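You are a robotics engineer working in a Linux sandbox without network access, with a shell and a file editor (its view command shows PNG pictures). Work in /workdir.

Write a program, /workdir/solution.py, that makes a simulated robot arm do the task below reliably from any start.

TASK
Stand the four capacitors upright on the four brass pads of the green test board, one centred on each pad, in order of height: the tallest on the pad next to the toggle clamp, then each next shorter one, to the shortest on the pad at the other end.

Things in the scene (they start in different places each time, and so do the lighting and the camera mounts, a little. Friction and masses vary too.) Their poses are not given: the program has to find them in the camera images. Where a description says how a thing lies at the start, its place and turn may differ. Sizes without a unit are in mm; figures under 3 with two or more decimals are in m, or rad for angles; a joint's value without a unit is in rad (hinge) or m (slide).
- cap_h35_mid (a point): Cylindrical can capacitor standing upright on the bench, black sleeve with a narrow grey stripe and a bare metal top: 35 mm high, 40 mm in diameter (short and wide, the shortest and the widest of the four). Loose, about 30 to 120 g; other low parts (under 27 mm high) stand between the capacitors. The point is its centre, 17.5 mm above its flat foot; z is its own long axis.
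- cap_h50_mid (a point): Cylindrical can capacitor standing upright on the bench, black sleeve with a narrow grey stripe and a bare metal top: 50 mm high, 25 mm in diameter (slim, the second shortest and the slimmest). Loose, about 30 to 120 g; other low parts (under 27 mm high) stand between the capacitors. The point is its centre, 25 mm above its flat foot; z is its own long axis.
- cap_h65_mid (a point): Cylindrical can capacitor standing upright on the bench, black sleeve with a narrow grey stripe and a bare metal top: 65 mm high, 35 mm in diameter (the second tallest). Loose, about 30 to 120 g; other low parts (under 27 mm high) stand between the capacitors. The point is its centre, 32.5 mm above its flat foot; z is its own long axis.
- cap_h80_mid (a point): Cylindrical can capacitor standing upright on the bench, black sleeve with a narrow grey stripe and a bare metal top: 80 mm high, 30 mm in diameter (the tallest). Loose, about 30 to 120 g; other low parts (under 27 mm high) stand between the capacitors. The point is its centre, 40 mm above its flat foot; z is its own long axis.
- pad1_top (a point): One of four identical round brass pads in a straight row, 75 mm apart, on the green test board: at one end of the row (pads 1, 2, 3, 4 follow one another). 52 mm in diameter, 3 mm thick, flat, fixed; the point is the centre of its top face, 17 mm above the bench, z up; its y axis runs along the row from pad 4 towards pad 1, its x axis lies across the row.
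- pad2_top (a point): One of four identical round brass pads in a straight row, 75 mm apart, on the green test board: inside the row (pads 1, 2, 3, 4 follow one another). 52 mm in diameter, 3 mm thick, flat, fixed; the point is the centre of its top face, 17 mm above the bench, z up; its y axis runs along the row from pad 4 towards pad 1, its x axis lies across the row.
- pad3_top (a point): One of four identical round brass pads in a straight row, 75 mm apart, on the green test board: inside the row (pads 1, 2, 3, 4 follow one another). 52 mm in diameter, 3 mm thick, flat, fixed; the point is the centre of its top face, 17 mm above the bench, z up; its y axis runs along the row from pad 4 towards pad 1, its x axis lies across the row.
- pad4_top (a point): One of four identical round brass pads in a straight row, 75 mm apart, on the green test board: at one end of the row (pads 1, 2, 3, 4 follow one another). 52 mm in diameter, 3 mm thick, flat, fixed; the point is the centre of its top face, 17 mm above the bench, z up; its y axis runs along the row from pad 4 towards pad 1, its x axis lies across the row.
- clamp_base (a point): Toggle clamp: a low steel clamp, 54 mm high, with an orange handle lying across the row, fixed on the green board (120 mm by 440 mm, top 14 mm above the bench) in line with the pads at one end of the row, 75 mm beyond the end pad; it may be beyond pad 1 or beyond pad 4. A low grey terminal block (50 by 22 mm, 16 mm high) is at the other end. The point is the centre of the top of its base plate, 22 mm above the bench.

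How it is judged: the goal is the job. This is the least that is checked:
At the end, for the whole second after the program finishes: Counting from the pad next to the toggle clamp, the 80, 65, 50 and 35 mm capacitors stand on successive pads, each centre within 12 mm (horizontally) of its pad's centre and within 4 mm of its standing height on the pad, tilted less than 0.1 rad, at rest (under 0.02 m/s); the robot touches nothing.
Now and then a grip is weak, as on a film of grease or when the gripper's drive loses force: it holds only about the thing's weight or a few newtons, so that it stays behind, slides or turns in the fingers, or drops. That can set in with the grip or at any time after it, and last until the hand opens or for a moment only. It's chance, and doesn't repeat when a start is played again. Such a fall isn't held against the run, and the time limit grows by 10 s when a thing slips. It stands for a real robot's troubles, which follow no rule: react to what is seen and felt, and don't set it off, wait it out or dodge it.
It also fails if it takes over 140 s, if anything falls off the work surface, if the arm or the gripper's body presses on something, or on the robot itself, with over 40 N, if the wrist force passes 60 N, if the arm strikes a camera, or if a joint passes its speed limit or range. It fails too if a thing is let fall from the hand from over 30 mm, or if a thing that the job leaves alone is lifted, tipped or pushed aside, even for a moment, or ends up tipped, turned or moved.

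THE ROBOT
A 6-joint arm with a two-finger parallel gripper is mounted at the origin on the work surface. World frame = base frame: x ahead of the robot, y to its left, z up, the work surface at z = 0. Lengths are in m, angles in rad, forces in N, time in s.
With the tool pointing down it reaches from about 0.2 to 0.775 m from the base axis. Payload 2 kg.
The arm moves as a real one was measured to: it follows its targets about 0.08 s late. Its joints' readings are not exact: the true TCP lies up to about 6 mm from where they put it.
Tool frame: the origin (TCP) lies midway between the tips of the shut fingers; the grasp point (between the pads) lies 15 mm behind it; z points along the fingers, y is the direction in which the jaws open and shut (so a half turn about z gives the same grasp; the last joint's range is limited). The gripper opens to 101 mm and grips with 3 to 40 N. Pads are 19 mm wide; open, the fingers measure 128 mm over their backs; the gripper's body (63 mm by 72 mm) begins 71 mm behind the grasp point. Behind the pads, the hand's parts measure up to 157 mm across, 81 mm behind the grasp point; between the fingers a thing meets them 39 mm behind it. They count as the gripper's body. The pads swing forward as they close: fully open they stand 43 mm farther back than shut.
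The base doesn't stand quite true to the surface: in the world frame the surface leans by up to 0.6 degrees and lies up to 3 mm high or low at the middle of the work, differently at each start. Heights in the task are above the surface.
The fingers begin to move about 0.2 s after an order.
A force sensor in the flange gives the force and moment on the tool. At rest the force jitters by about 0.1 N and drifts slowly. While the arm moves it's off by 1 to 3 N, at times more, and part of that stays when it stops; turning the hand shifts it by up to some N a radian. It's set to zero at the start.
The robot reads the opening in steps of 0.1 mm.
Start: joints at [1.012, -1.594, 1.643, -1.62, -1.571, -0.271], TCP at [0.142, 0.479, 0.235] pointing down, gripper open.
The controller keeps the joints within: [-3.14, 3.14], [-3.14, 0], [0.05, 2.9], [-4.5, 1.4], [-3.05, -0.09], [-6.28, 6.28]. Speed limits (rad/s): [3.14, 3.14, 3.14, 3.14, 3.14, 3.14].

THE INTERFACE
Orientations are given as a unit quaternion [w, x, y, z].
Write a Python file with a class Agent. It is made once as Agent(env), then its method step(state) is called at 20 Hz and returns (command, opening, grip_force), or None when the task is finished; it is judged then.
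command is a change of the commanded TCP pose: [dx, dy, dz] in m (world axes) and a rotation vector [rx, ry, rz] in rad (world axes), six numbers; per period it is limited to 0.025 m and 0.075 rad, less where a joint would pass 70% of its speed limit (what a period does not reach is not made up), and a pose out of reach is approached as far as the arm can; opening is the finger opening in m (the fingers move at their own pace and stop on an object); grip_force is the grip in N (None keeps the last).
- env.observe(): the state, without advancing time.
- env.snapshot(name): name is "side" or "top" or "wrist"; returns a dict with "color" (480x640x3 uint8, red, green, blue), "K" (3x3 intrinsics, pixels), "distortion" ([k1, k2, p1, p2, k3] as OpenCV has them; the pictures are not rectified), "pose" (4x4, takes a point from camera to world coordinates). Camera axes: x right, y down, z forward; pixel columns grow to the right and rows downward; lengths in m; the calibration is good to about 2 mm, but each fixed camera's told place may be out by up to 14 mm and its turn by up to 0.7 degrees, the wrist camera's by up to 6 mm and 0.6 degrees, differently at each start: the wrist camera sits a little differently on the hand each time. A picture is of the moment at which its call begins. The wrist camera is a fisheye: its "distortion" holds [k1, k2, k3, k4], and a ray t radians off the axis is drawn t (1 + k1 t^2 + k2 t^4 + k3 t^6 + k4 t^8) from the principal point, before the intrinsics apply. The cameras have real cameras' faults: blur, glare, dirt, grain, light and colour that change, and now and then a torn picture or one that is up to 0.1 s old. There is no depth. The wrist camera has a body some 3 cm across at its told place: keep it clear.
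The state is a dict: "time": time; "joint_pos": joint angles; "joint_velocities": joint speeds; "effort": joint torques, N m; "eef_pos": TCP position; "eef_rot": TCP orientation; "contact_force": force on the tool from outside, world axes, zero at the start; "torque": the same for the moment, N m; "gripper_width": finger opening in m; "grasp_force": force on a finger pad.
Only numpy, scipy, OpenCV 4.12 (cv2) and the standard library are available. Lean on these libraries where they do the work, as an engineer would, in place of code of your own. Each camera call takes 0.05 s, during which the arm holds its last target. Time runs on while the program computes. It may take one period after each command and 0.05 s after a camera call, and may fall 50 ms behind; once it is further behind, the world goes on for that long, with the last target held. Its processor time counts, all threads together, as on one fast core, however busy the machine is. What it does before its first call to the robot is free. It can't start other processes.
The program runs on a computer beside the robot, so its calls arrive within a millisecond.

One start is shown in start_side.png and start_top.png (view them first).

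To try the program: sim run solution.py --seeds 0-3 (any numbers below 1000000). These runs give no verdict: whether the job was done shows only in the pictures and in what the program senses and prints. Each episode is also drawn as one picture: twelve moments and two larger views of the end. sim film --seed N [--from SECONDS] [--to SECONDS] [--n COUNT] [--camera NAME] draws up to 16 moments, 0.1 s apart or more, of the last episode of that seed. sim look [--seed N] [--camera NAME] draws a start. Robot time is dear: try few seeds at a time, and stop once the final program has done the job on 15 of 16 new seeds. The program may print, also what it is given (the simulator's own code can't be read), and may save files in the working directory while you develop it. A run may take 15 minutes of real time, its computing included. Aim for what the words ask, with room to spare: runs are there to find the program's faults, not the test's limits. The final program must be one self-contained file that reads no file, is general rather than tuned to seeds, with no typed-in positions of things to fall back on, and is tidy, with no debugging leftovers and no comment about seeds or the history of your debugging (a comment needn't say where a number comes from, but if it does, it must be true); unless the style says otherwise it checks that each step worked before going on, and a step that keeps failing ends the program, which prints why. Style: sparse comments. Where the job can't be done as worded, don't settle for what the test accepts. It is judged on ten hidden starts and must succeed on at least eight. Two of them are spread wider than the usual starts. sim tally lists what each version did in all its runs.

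View /workdir/start_side.png

View /workdir/start_top.png

```bash
cd /workdir; ls -la; sim --help; nproc; python3 -c "import cv2,scipy,numpy;print(cv2.__version__,scipy.__version__,numpy.__version__)"
```

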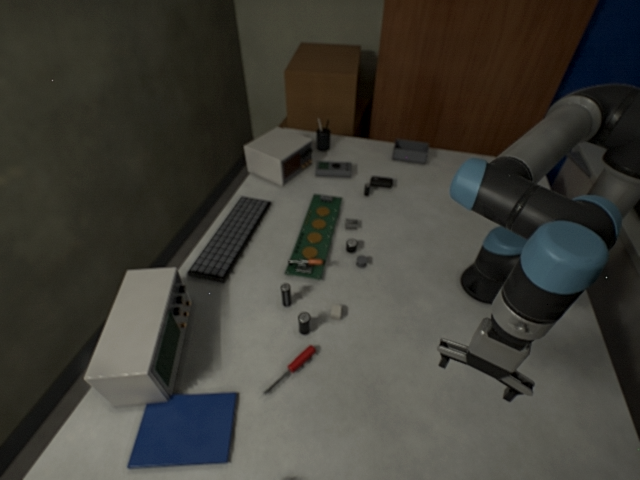

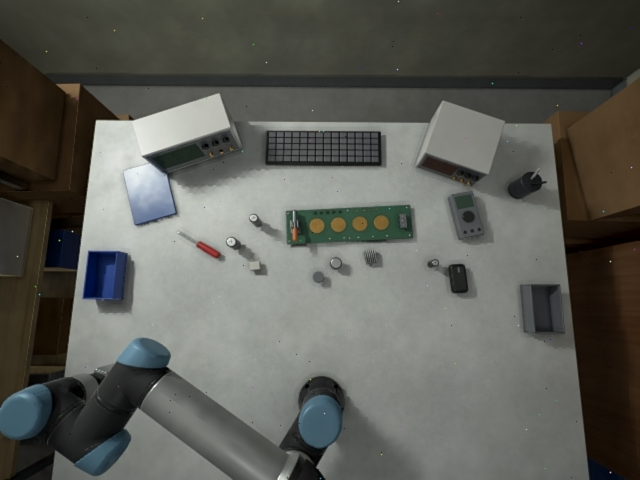

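```text
total 656
drwxr-xr-x  3 agent agent   4096 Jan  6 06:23 .
drwxr-xr-x 23 root  root    4096 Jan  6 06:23 ..
drwxr-xr-x  2 agent agent   4096 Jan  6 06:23 pics
-rw-r--r--  1 agent agent 341360 Jan  1  1970 start_side.png
-rw-r--r--  1 agent agent 312140 Jan  1  1970 start_top.png
usage: sim [-h] {run,look,film,tally} ...

positional arguments:
  {run,look,film,tally}

options:
  -h, --help            show this help message and exit
4
4.12.0 1.16.1 2.3.5
```

```bash
cd /workdir; sim run --help; sim look --help; sim film --help; sim tally; ls pics; for s in 1 2 3 4 5 6; do sim look --seed $s --camera top; done; sim look --seed 1 --camera wrist
```

```text
usage: sim run [-h] [--seeds SEEDS] [--film] program

positional arguments:
  program

options:
  -h, --help     show this help message and exit
  --seeds SEEDS
  --film
usage: sim look [-h] [--seed SEED] [--camera CAMERA]

options:
  -h, --help       show this help message and exit
  --seed SEED
  --camera CAMERA
usage: sim film [-h] [--seed SEED] [--from START] [--to STOP] [--n N]
                [--camera CAMERA]

options:
  -h, --help       show this help message and exit
  --seed SEED
  --from START
  --to STOP
  --n N
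  --camera CAMERA
no runs yet
picture: /workdir/pics/look_1.png
picture: /workdir/pics/look_2.png
picture: /workdir/pics/look_3.png
picture: /workdir/pics/look_4.png
picture: /workdir/pics/look_5.png
picture: /workdir/pics/look_6.png
picture: /workdir/pics/look_7.png
```

```bash
cd /workdir; python3 -c "
import cv2,numpy as np
I=[cv2.imread(f'pics/look_{i}.png') for i in range(1,8)]
print([i.shape for i in I])
cv2.imwrite('m.png',np.vstack([np.hstack(I[0:3]),np.hstack(I[3:6])]))"
```

View /workdir/m.png

View /workdir/pics/look_7.png

```text
[(480, 640, 3), (480, 640, 3), (480, 640, 3), (480, 640, 3), (480, 640, 3), (480, 640, 3), (480, 640, 3)]
```

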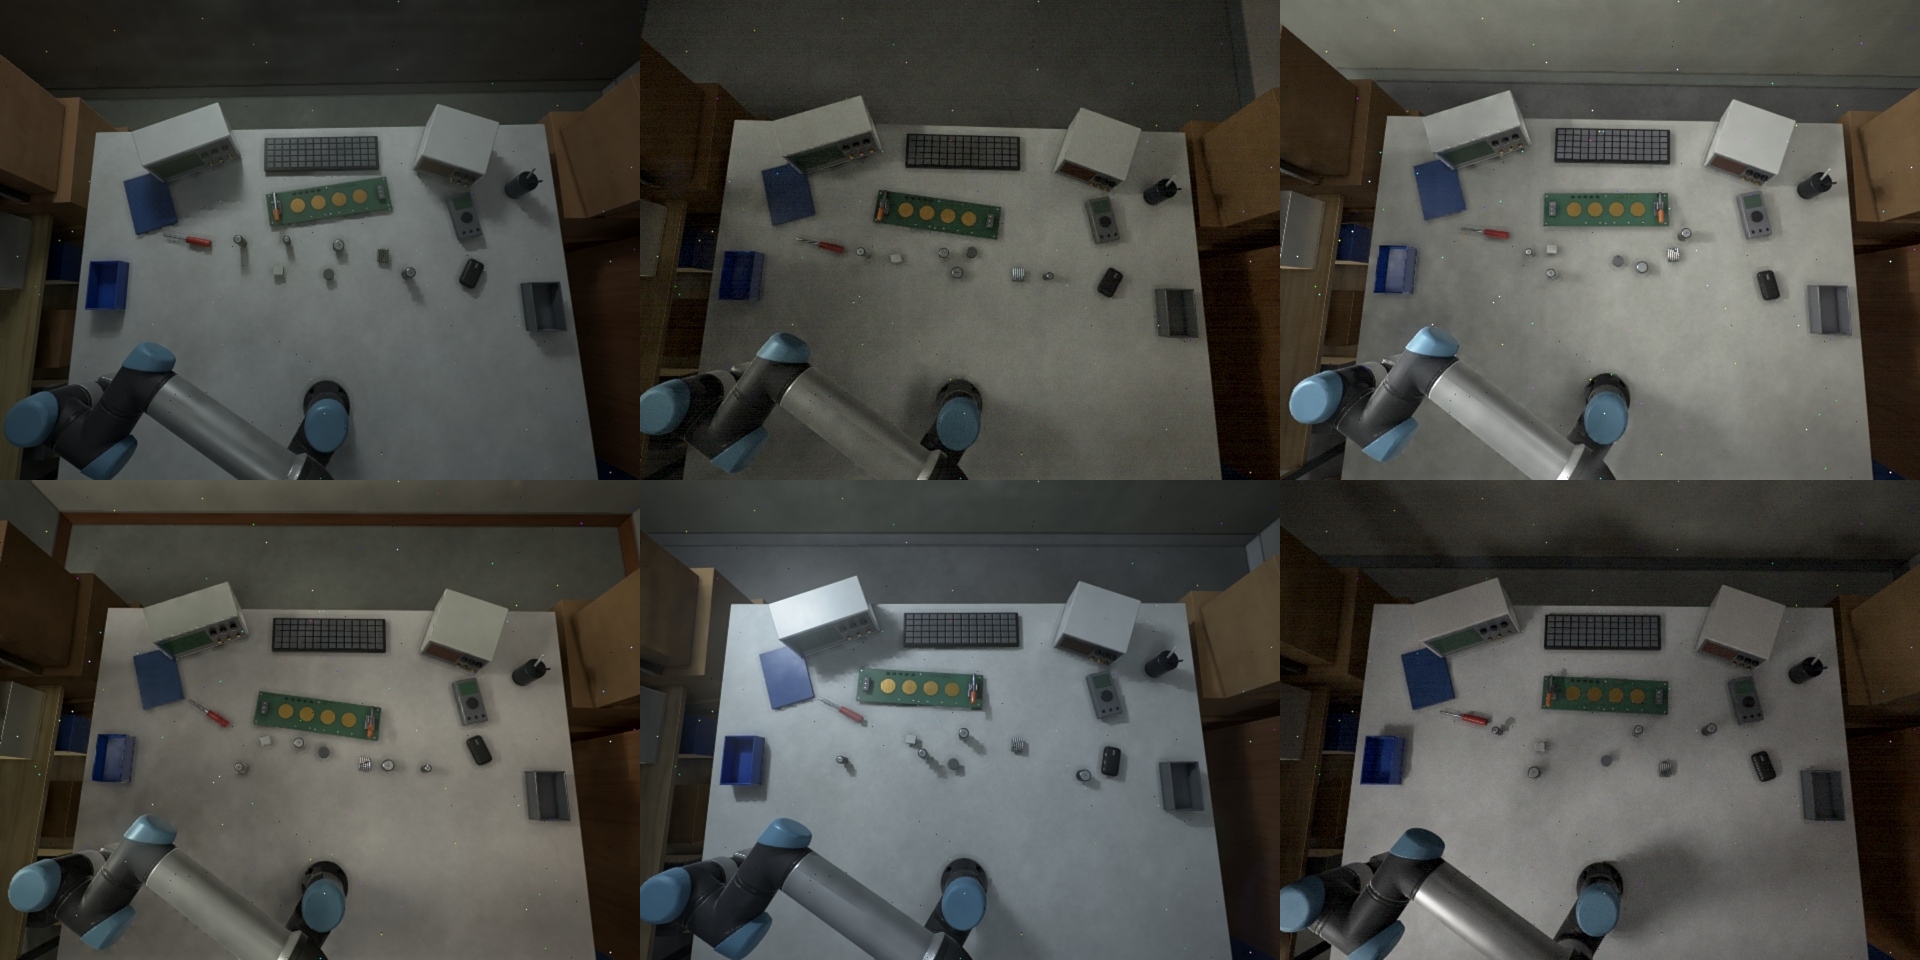

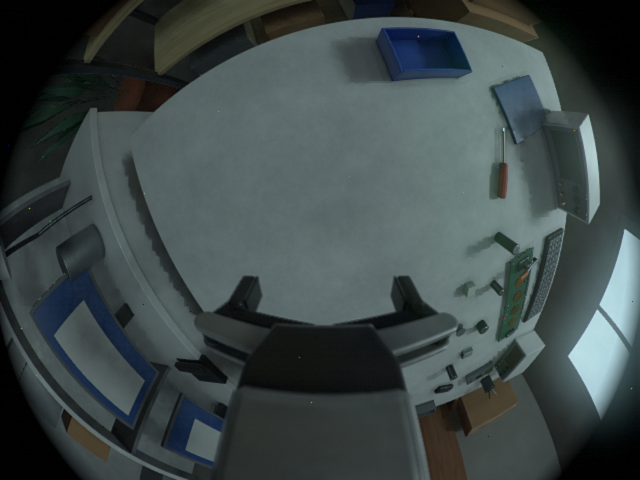

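```bash
cd /workdir; mkdir -p data; cat > c0.py <<'E'
import numpy as np, pickle, time
from scipy.spatial.transform import Rotation as R
np.set_printoptions(precision=4,suppress=True)
class Agent:
    def __init__(s,env):
        s.env=env; s.g=s.run()
    def step(s,st):
        s.st=st
        return next(s.g,None)
    def run(s):
        st=s.st; print(st)
        for n in ('top','side','wrist'):
            d=s.env.snapshot(n); print(n,d['K'],d['distortion'],d['pose'],sep='\n')
        q=st['eef_rot']; Rm=R.from_quat([*q[1:],q[0]]).as_matrix()
        T=np.eye(4);T[:3,:3]=Rm;T[:3,3]=st['eef_pos']
        print(Rm,np.linalg.inv(T)@d['pose'],sep='\n')
        yield np.zeros(6),0.1,20
E
sim run c0.py --seeds 1
```

```text
seed 1: ran (1.5 s)
  peaks (forces smoothed over 0.04 s; joint_speed as a share of its limit): {'wrist_N': 0.2, 'joint_speed': 0.0}
  printed:
    {'time': 0.0, 'joint_pos': array([ 1.0117, -1.5939,  1.6434, -1.6203, -1.5708, -0.2713]), 'joint_velocities': array([ 0.0003,  0.0004,  0.0004, -0.0014,  0.0021,  0.0004]), 'effort': array([ -0.1755, -21.2518, -22.4762,  -2.4457,   0.0433,   0.0485]), 'eef_pos': array([0.1419, 0.4794, 0.235 ]), 'eef_rot': array([-0.    ,  0.8012,  0.5984,  0.    ]), 'contact_force': array([0., 0., 0.]), 'torque': array([0.0075, 0.005 , 0.0028]), 'grasp_force': 0.0, 'gripper_width': 0.10077599999999999}
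    top
    [[348.24   0.   324.18]
     [  0.   348.24 243.7 ]
     [  0.     0.     1.  ]]
    [0. 0. 0. 0. 0.]
    [[-0.02   -0.9843  0.1752  0.3047]
     [-0.9998  0.021   0.0042  0.0069]
     [-0.0078 -0.1751 -0.9845  1.208 ]
     [ 0.      0.      0.      1.    ]]
    side
    [[348.12   0.   328.36]
     [  0.   348.12 240.66]
     [  0.     0.     1.  ]]
    [0. 0. 0. 0. 0.]
    [[-0.9765 -0.1452  0.1596  0.3311]
     [-0.2157  0.6718 -0.7086  0.8172]
     [-0.0043 -0.7263 -0.6873  0.8542]
     [ 0.      0.      0.      1.    ]]
    wrist
    [[213.91   0.   331.88]
     [  0.   214.28 240.61]
     [  0.     0.     1.  ]]
    [-0.0184 -0.0068  0.0014 -0.0001]
    [[ 0.9586 -0.2599 -0.1161  0.1709]
     [-0.2847 -0.8752 -0.3912  0.5682]
     [ 0.      0.408  -0.913   0.4091]
     [ 0.      0.      0.      1.    ]]
    [[ 0.2838  0.9589  0.    ]
     [ 0.9589 -0.2838  0.    ]
     [ 0.      0.     -1.    ]]
    [[-0.0009 -0.913  -0.4081  0.0933]
     [ 1.     -0.0008 -0.0003  0.0026]
     [-0.     -0.4081  0.913  -0.1741]
     [ 0.      0.      0.      1.    ]]
seed 1 drawn, picture: /workdir/pics/film_1_1.png
1 run
```

```bash
cd /workdir; cat > c1.py <<'E'
import numpy as np, pickle, time, os, glob
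from scipy.spatial.transform import Rotation as R
np.set_printoptions(precision=4,suppress=True)
def down(yaw): return R.from_euler('z',yaw)*R.from_euler('x',np.pi)
class Agent:
    def __init__(s,env):
        s.env=env; s.g=s.run(); s.w=0.1; s.D=[]
    def step(s,st):
        s.st=st
        return next(s.g,None)
    def rot(s):
        q=s.st['eef_rot']; return R.from_quat([*q[1:],q[0]])
    def move(s,p,r):
        p=np.array(p);dp=p-s.p; dr=(r*s.r.inv()).as_rotvec()
        n=int(max(np.linalg.norm(dp)/0.018,np.linalg.norm(dr)/0.06)*1.57)+4
        u=np.diff((1-np.cos(np.linspace(0,np.pi,n+1)))/2)
        for k in u: yield np.r_[dp*k,dr*k],s.w,20
        s.p=p;s.r=r
        for i in range(8):
            yield np.zeros(6),s.w,20
            if i in (1,3,5,7): print(i,(s.st['eef_pos']-p)*1000,(s.rot()*r.inv()).as_rotvec()*1000,s.st['contact_force'])
    def snap(s,n):
        st=s.env.observe(); d=s.env.snapshot(n); d['st']=st; d['name']=n; s.D.append(d)
    def run(s):
        s.p=s.st['eef_pos'].copy(); s.r=s.rot()
        for n in ('top','top','top','side','side','side'): s.snap(n)
        h=np.pi/2
        for p,y in [((.45,.2,.17),h),((.45,0,.17),h),((.45,-.2,.17),h),((.45,-.35,.17),h),((.42,-.2,.17),0),((.42,0,.17),0),((.42,.2,.17),0),((.5,.1,.17),-h),((.55,-.05,.13),-h)]:
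            yield from s.move(p,down(y))
            s.snap('wrist'); s.snap('wrist')
        for w in (0.07,0.04,0.0):
            s.w=w
            for i in range(20):
                yield np.zeros(6),s.w,20
                print(round(s.st['gripper_width'],4),end=' ')
            s.snap('wrist')
        pickle.dump(s.D,open(f'data/scan_{len(glob.glob("data/scan_*"))}.pk','wb'))
E
sim run c1.py --seeds 2; sim run c1.py --seeds 5 | head -3;  sim run c1.py --seeds 6 | head -3; ls data
```

```text
seed 2: ran (21.7 s)
  peaks (forces smoothed over 0.04 s; joint_speed as a share of its limit): {'wrist_N': 1.09, 'joint_speed': 0.38}
  printed:
    1 [-0.0824  0.021  -0.0466] [-0.0406  0.1723 -0.4643] [0.091  0.4001 0.3837]
    3 [ 0.0192 -0.0253 -0.0156] [ 0.0002  0.0569 -0.1283] [-0.2097  0.5858  0.0204]
    5 [ 0.0158 -0.0085 -0.003 ] [ 0.0054  0.0213 -0.0323] [0.0095 0.2991 0.1235]
    7 [ 0.002   0.001  -0.0043] [0.0036 0.0332 0.0037] [-0.2339  0.3437  0.4218]
    1 [ 0.0022  0.1378 -0.0325] [-0.0219  0.1035 -0.5603] [0.2861 0.5416 0.3962]
    3 [ 0.0087 -0.0484 -0.0021] [ 0.0176  0.0284 -0.2003] [0.3053 0.45   0.278 ]
    5 [ 0.0041 -0.0158 -0.0074] [ 0.029   0.0248 -0.0803] [0.2889 0.7556 0.1608]
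    7 [ 0.0051  0.0001 -0.0028] [ 0.029   0.0248 -0.0203] [ 0.1945  0.5343 -0.1181]
    1 [-0.0443  0.1283 -0.0769] [ 0.0668  0.1425 -0.5243] [-0.2137  0.2988 -0.1543]
    3 [-0.0168 -0.0417 -0.0384] [ 0.0639  0.0826 -0.1883] [ 0.0659  0.8378 -0.1036]
    5 [ 0.0025 -0.0029 -0.0157] [ 0.0516  0.0303 -0.0443] [0.1109 0.6327 0.2997]
    7 [ 0.0116 -0.001  -0.0087] [ 0.0271  0.0195 -0.0083] [0.0791 0.5127 0.162 ]
    1 [-0.0758  0.1376 -0.1366] [ 0.0869  0.1353 -0.4643] [0.5457 0.0852 0.321 ]
    3 [-0.0339 -0.0388 -0.066 ] [ 0.0981  0.0828 -0.1643] [ 0.4179  0.7538 -0.1644]
    5 [ 0.0058 -0.0075 -0.0186] [ 0.0492  0.0286 -0.0323] [0.2582 0.3711 0.1658]
    7 [ 0.0185 -0.0063  0.015 ] [ 0.0004 -0.0257 -0.0203] [0.0485 0.9339 0.3845]
    1 [ 0.0201 -0.0248  0.029 ] [-0.0286 -0.0439  0.792 ] [-2.022  -1.9167  0.0468]
    3 [0.0193 0.0156 0.0172] [-0.0027 -0.0511  0.108 ] [-2.1198 -1.6543  0.2064]
    5 [ 0.0077  0.0135 -0.0005] [ 0.0207 -0.0075  0.012 ] [-1.8341 -1.7993  0.3202]
    7 [ 0.0122 -0.0032  0.0131] [-0.0205 -0.035   0.    ] [-2.101  -1.5683  0.35  ]
    1 [ 0.0074 -0.1437  0.0433] [ 0.0442 -0.1201  0.564 ] [-1.788  -1.06   -0.3678]
    3 [0.0067 0.0563 0.011 ] [ 0.0218 -0.0365  0.216 ] [-1.9889 -1.0553 -0.1916]
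    5 [0.0102 0.0207 0.0073] [ 0.0143 -0.0213  0.036 ] [-1.6366 -1.3681  0.4071]
    7 [0.009  0.0068 0.0073] [ 0.0029 -0.0175  0.    ] [-1.8632 -1.6567 -0.0781]
    1 [-0.0543 -0.1531 -0.0186] [0.049  0.0523 0.552 ] [-1.9006 -2.0089  0.5748]
    3 [-0.0179  0.0471 -0.0206] [0.0015 0.0451 0.192 ] [-1.7295 -1.545   0.0568]
    5 [-0.0055  0.0179 -0.0046] [-0.0049  0.0077  0.048 ] [-2.0116 -1.6689  0.2223]
    7 [ 0.0011  0.0068 -0.0046] [ 0.007   0.0095 -0.    ] [-1.6973 -2.013   0.151 ]
    1 [-0.0086  0.0086 -0.0248] [-0.0126  0.0453  0.6323] [-3.1045  1.2209  0.5082]
    3 [ 0.0088 -0.0044 -0.0074] [-0.0151  0.0094  0.0443] [-3.1551  1.5433  0.3819]
    5 [0.0073 0.0076 0.009 ] [-0.0167 -0.0146  0.0083] [-3.3132  1.663   0.2917]
    7 [0.0077 0.0056 0.0044] [-0.0047 -0.0154  0.0083] [-3.5895  1.5423  0.2936]
    1 [-0.1478  0.103  -0.0797] [ 0.0379  0.3387 -0.5437] [-3.3792  0.7322  0.0635]
    3 [-0.0197 -0.0498 -0.0737] [ 0.0354  0.149  -0.1837] [-3.5498  1.0336 -0.1007]
    5 [ 0.0062 -0.007  -0.015 ] [ 0.0032  0.0204 -0.0397] [-3.6138  0.9929 -0.0458]
    7 [ 0.004   0.0074 -0.0097] [ 0.0032  0.0204 -0.0157] [-3.5828  1.3922 -0.0117]
    0.1 0.1 0.1 0.1 0.097 0.0932 0.0884 0.0828 0.0764 0.0705 0.07 0.07 0.07 0.07 0.07 0.07 0.07 0.07 0.07 0.07 0.07 0.07 0.07 0.07 0.065 0.0587 0.0523 0.046 0.0405 0.04 0.04 0.04 0.04 0.04 0.04 0.04 0.04 0.04 0.04 0.04 0.04 0.04 0.04 0.04 0.0349 0.0286 0.0223 0.0159 0.0096 0.0032 0.0001 0.0 -0.0 -0.0 -0.0 -0.0 -0.0 -0.0 -0.0 -0.0 
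seed 2 drawn, picture: /workdir/pics/film_2_2.png
1 run
seed 5: ran (21.7 s)
  peaks (forces smoothed over 0.04 s; joint_speed as a share of its limit): {'wrist_N': 1.1, 'joint_speed': 0.38}
  printed:
seed 6: ran (21.7 s)
  peaks (forces smoothed over 0.04 s; joint_speed as a share of its limit): {'wrist_N': 1.09, 'joint_speed': 0.38}
  printed:
scan_0.pk
scan_1.pk
scan_2.pk
```

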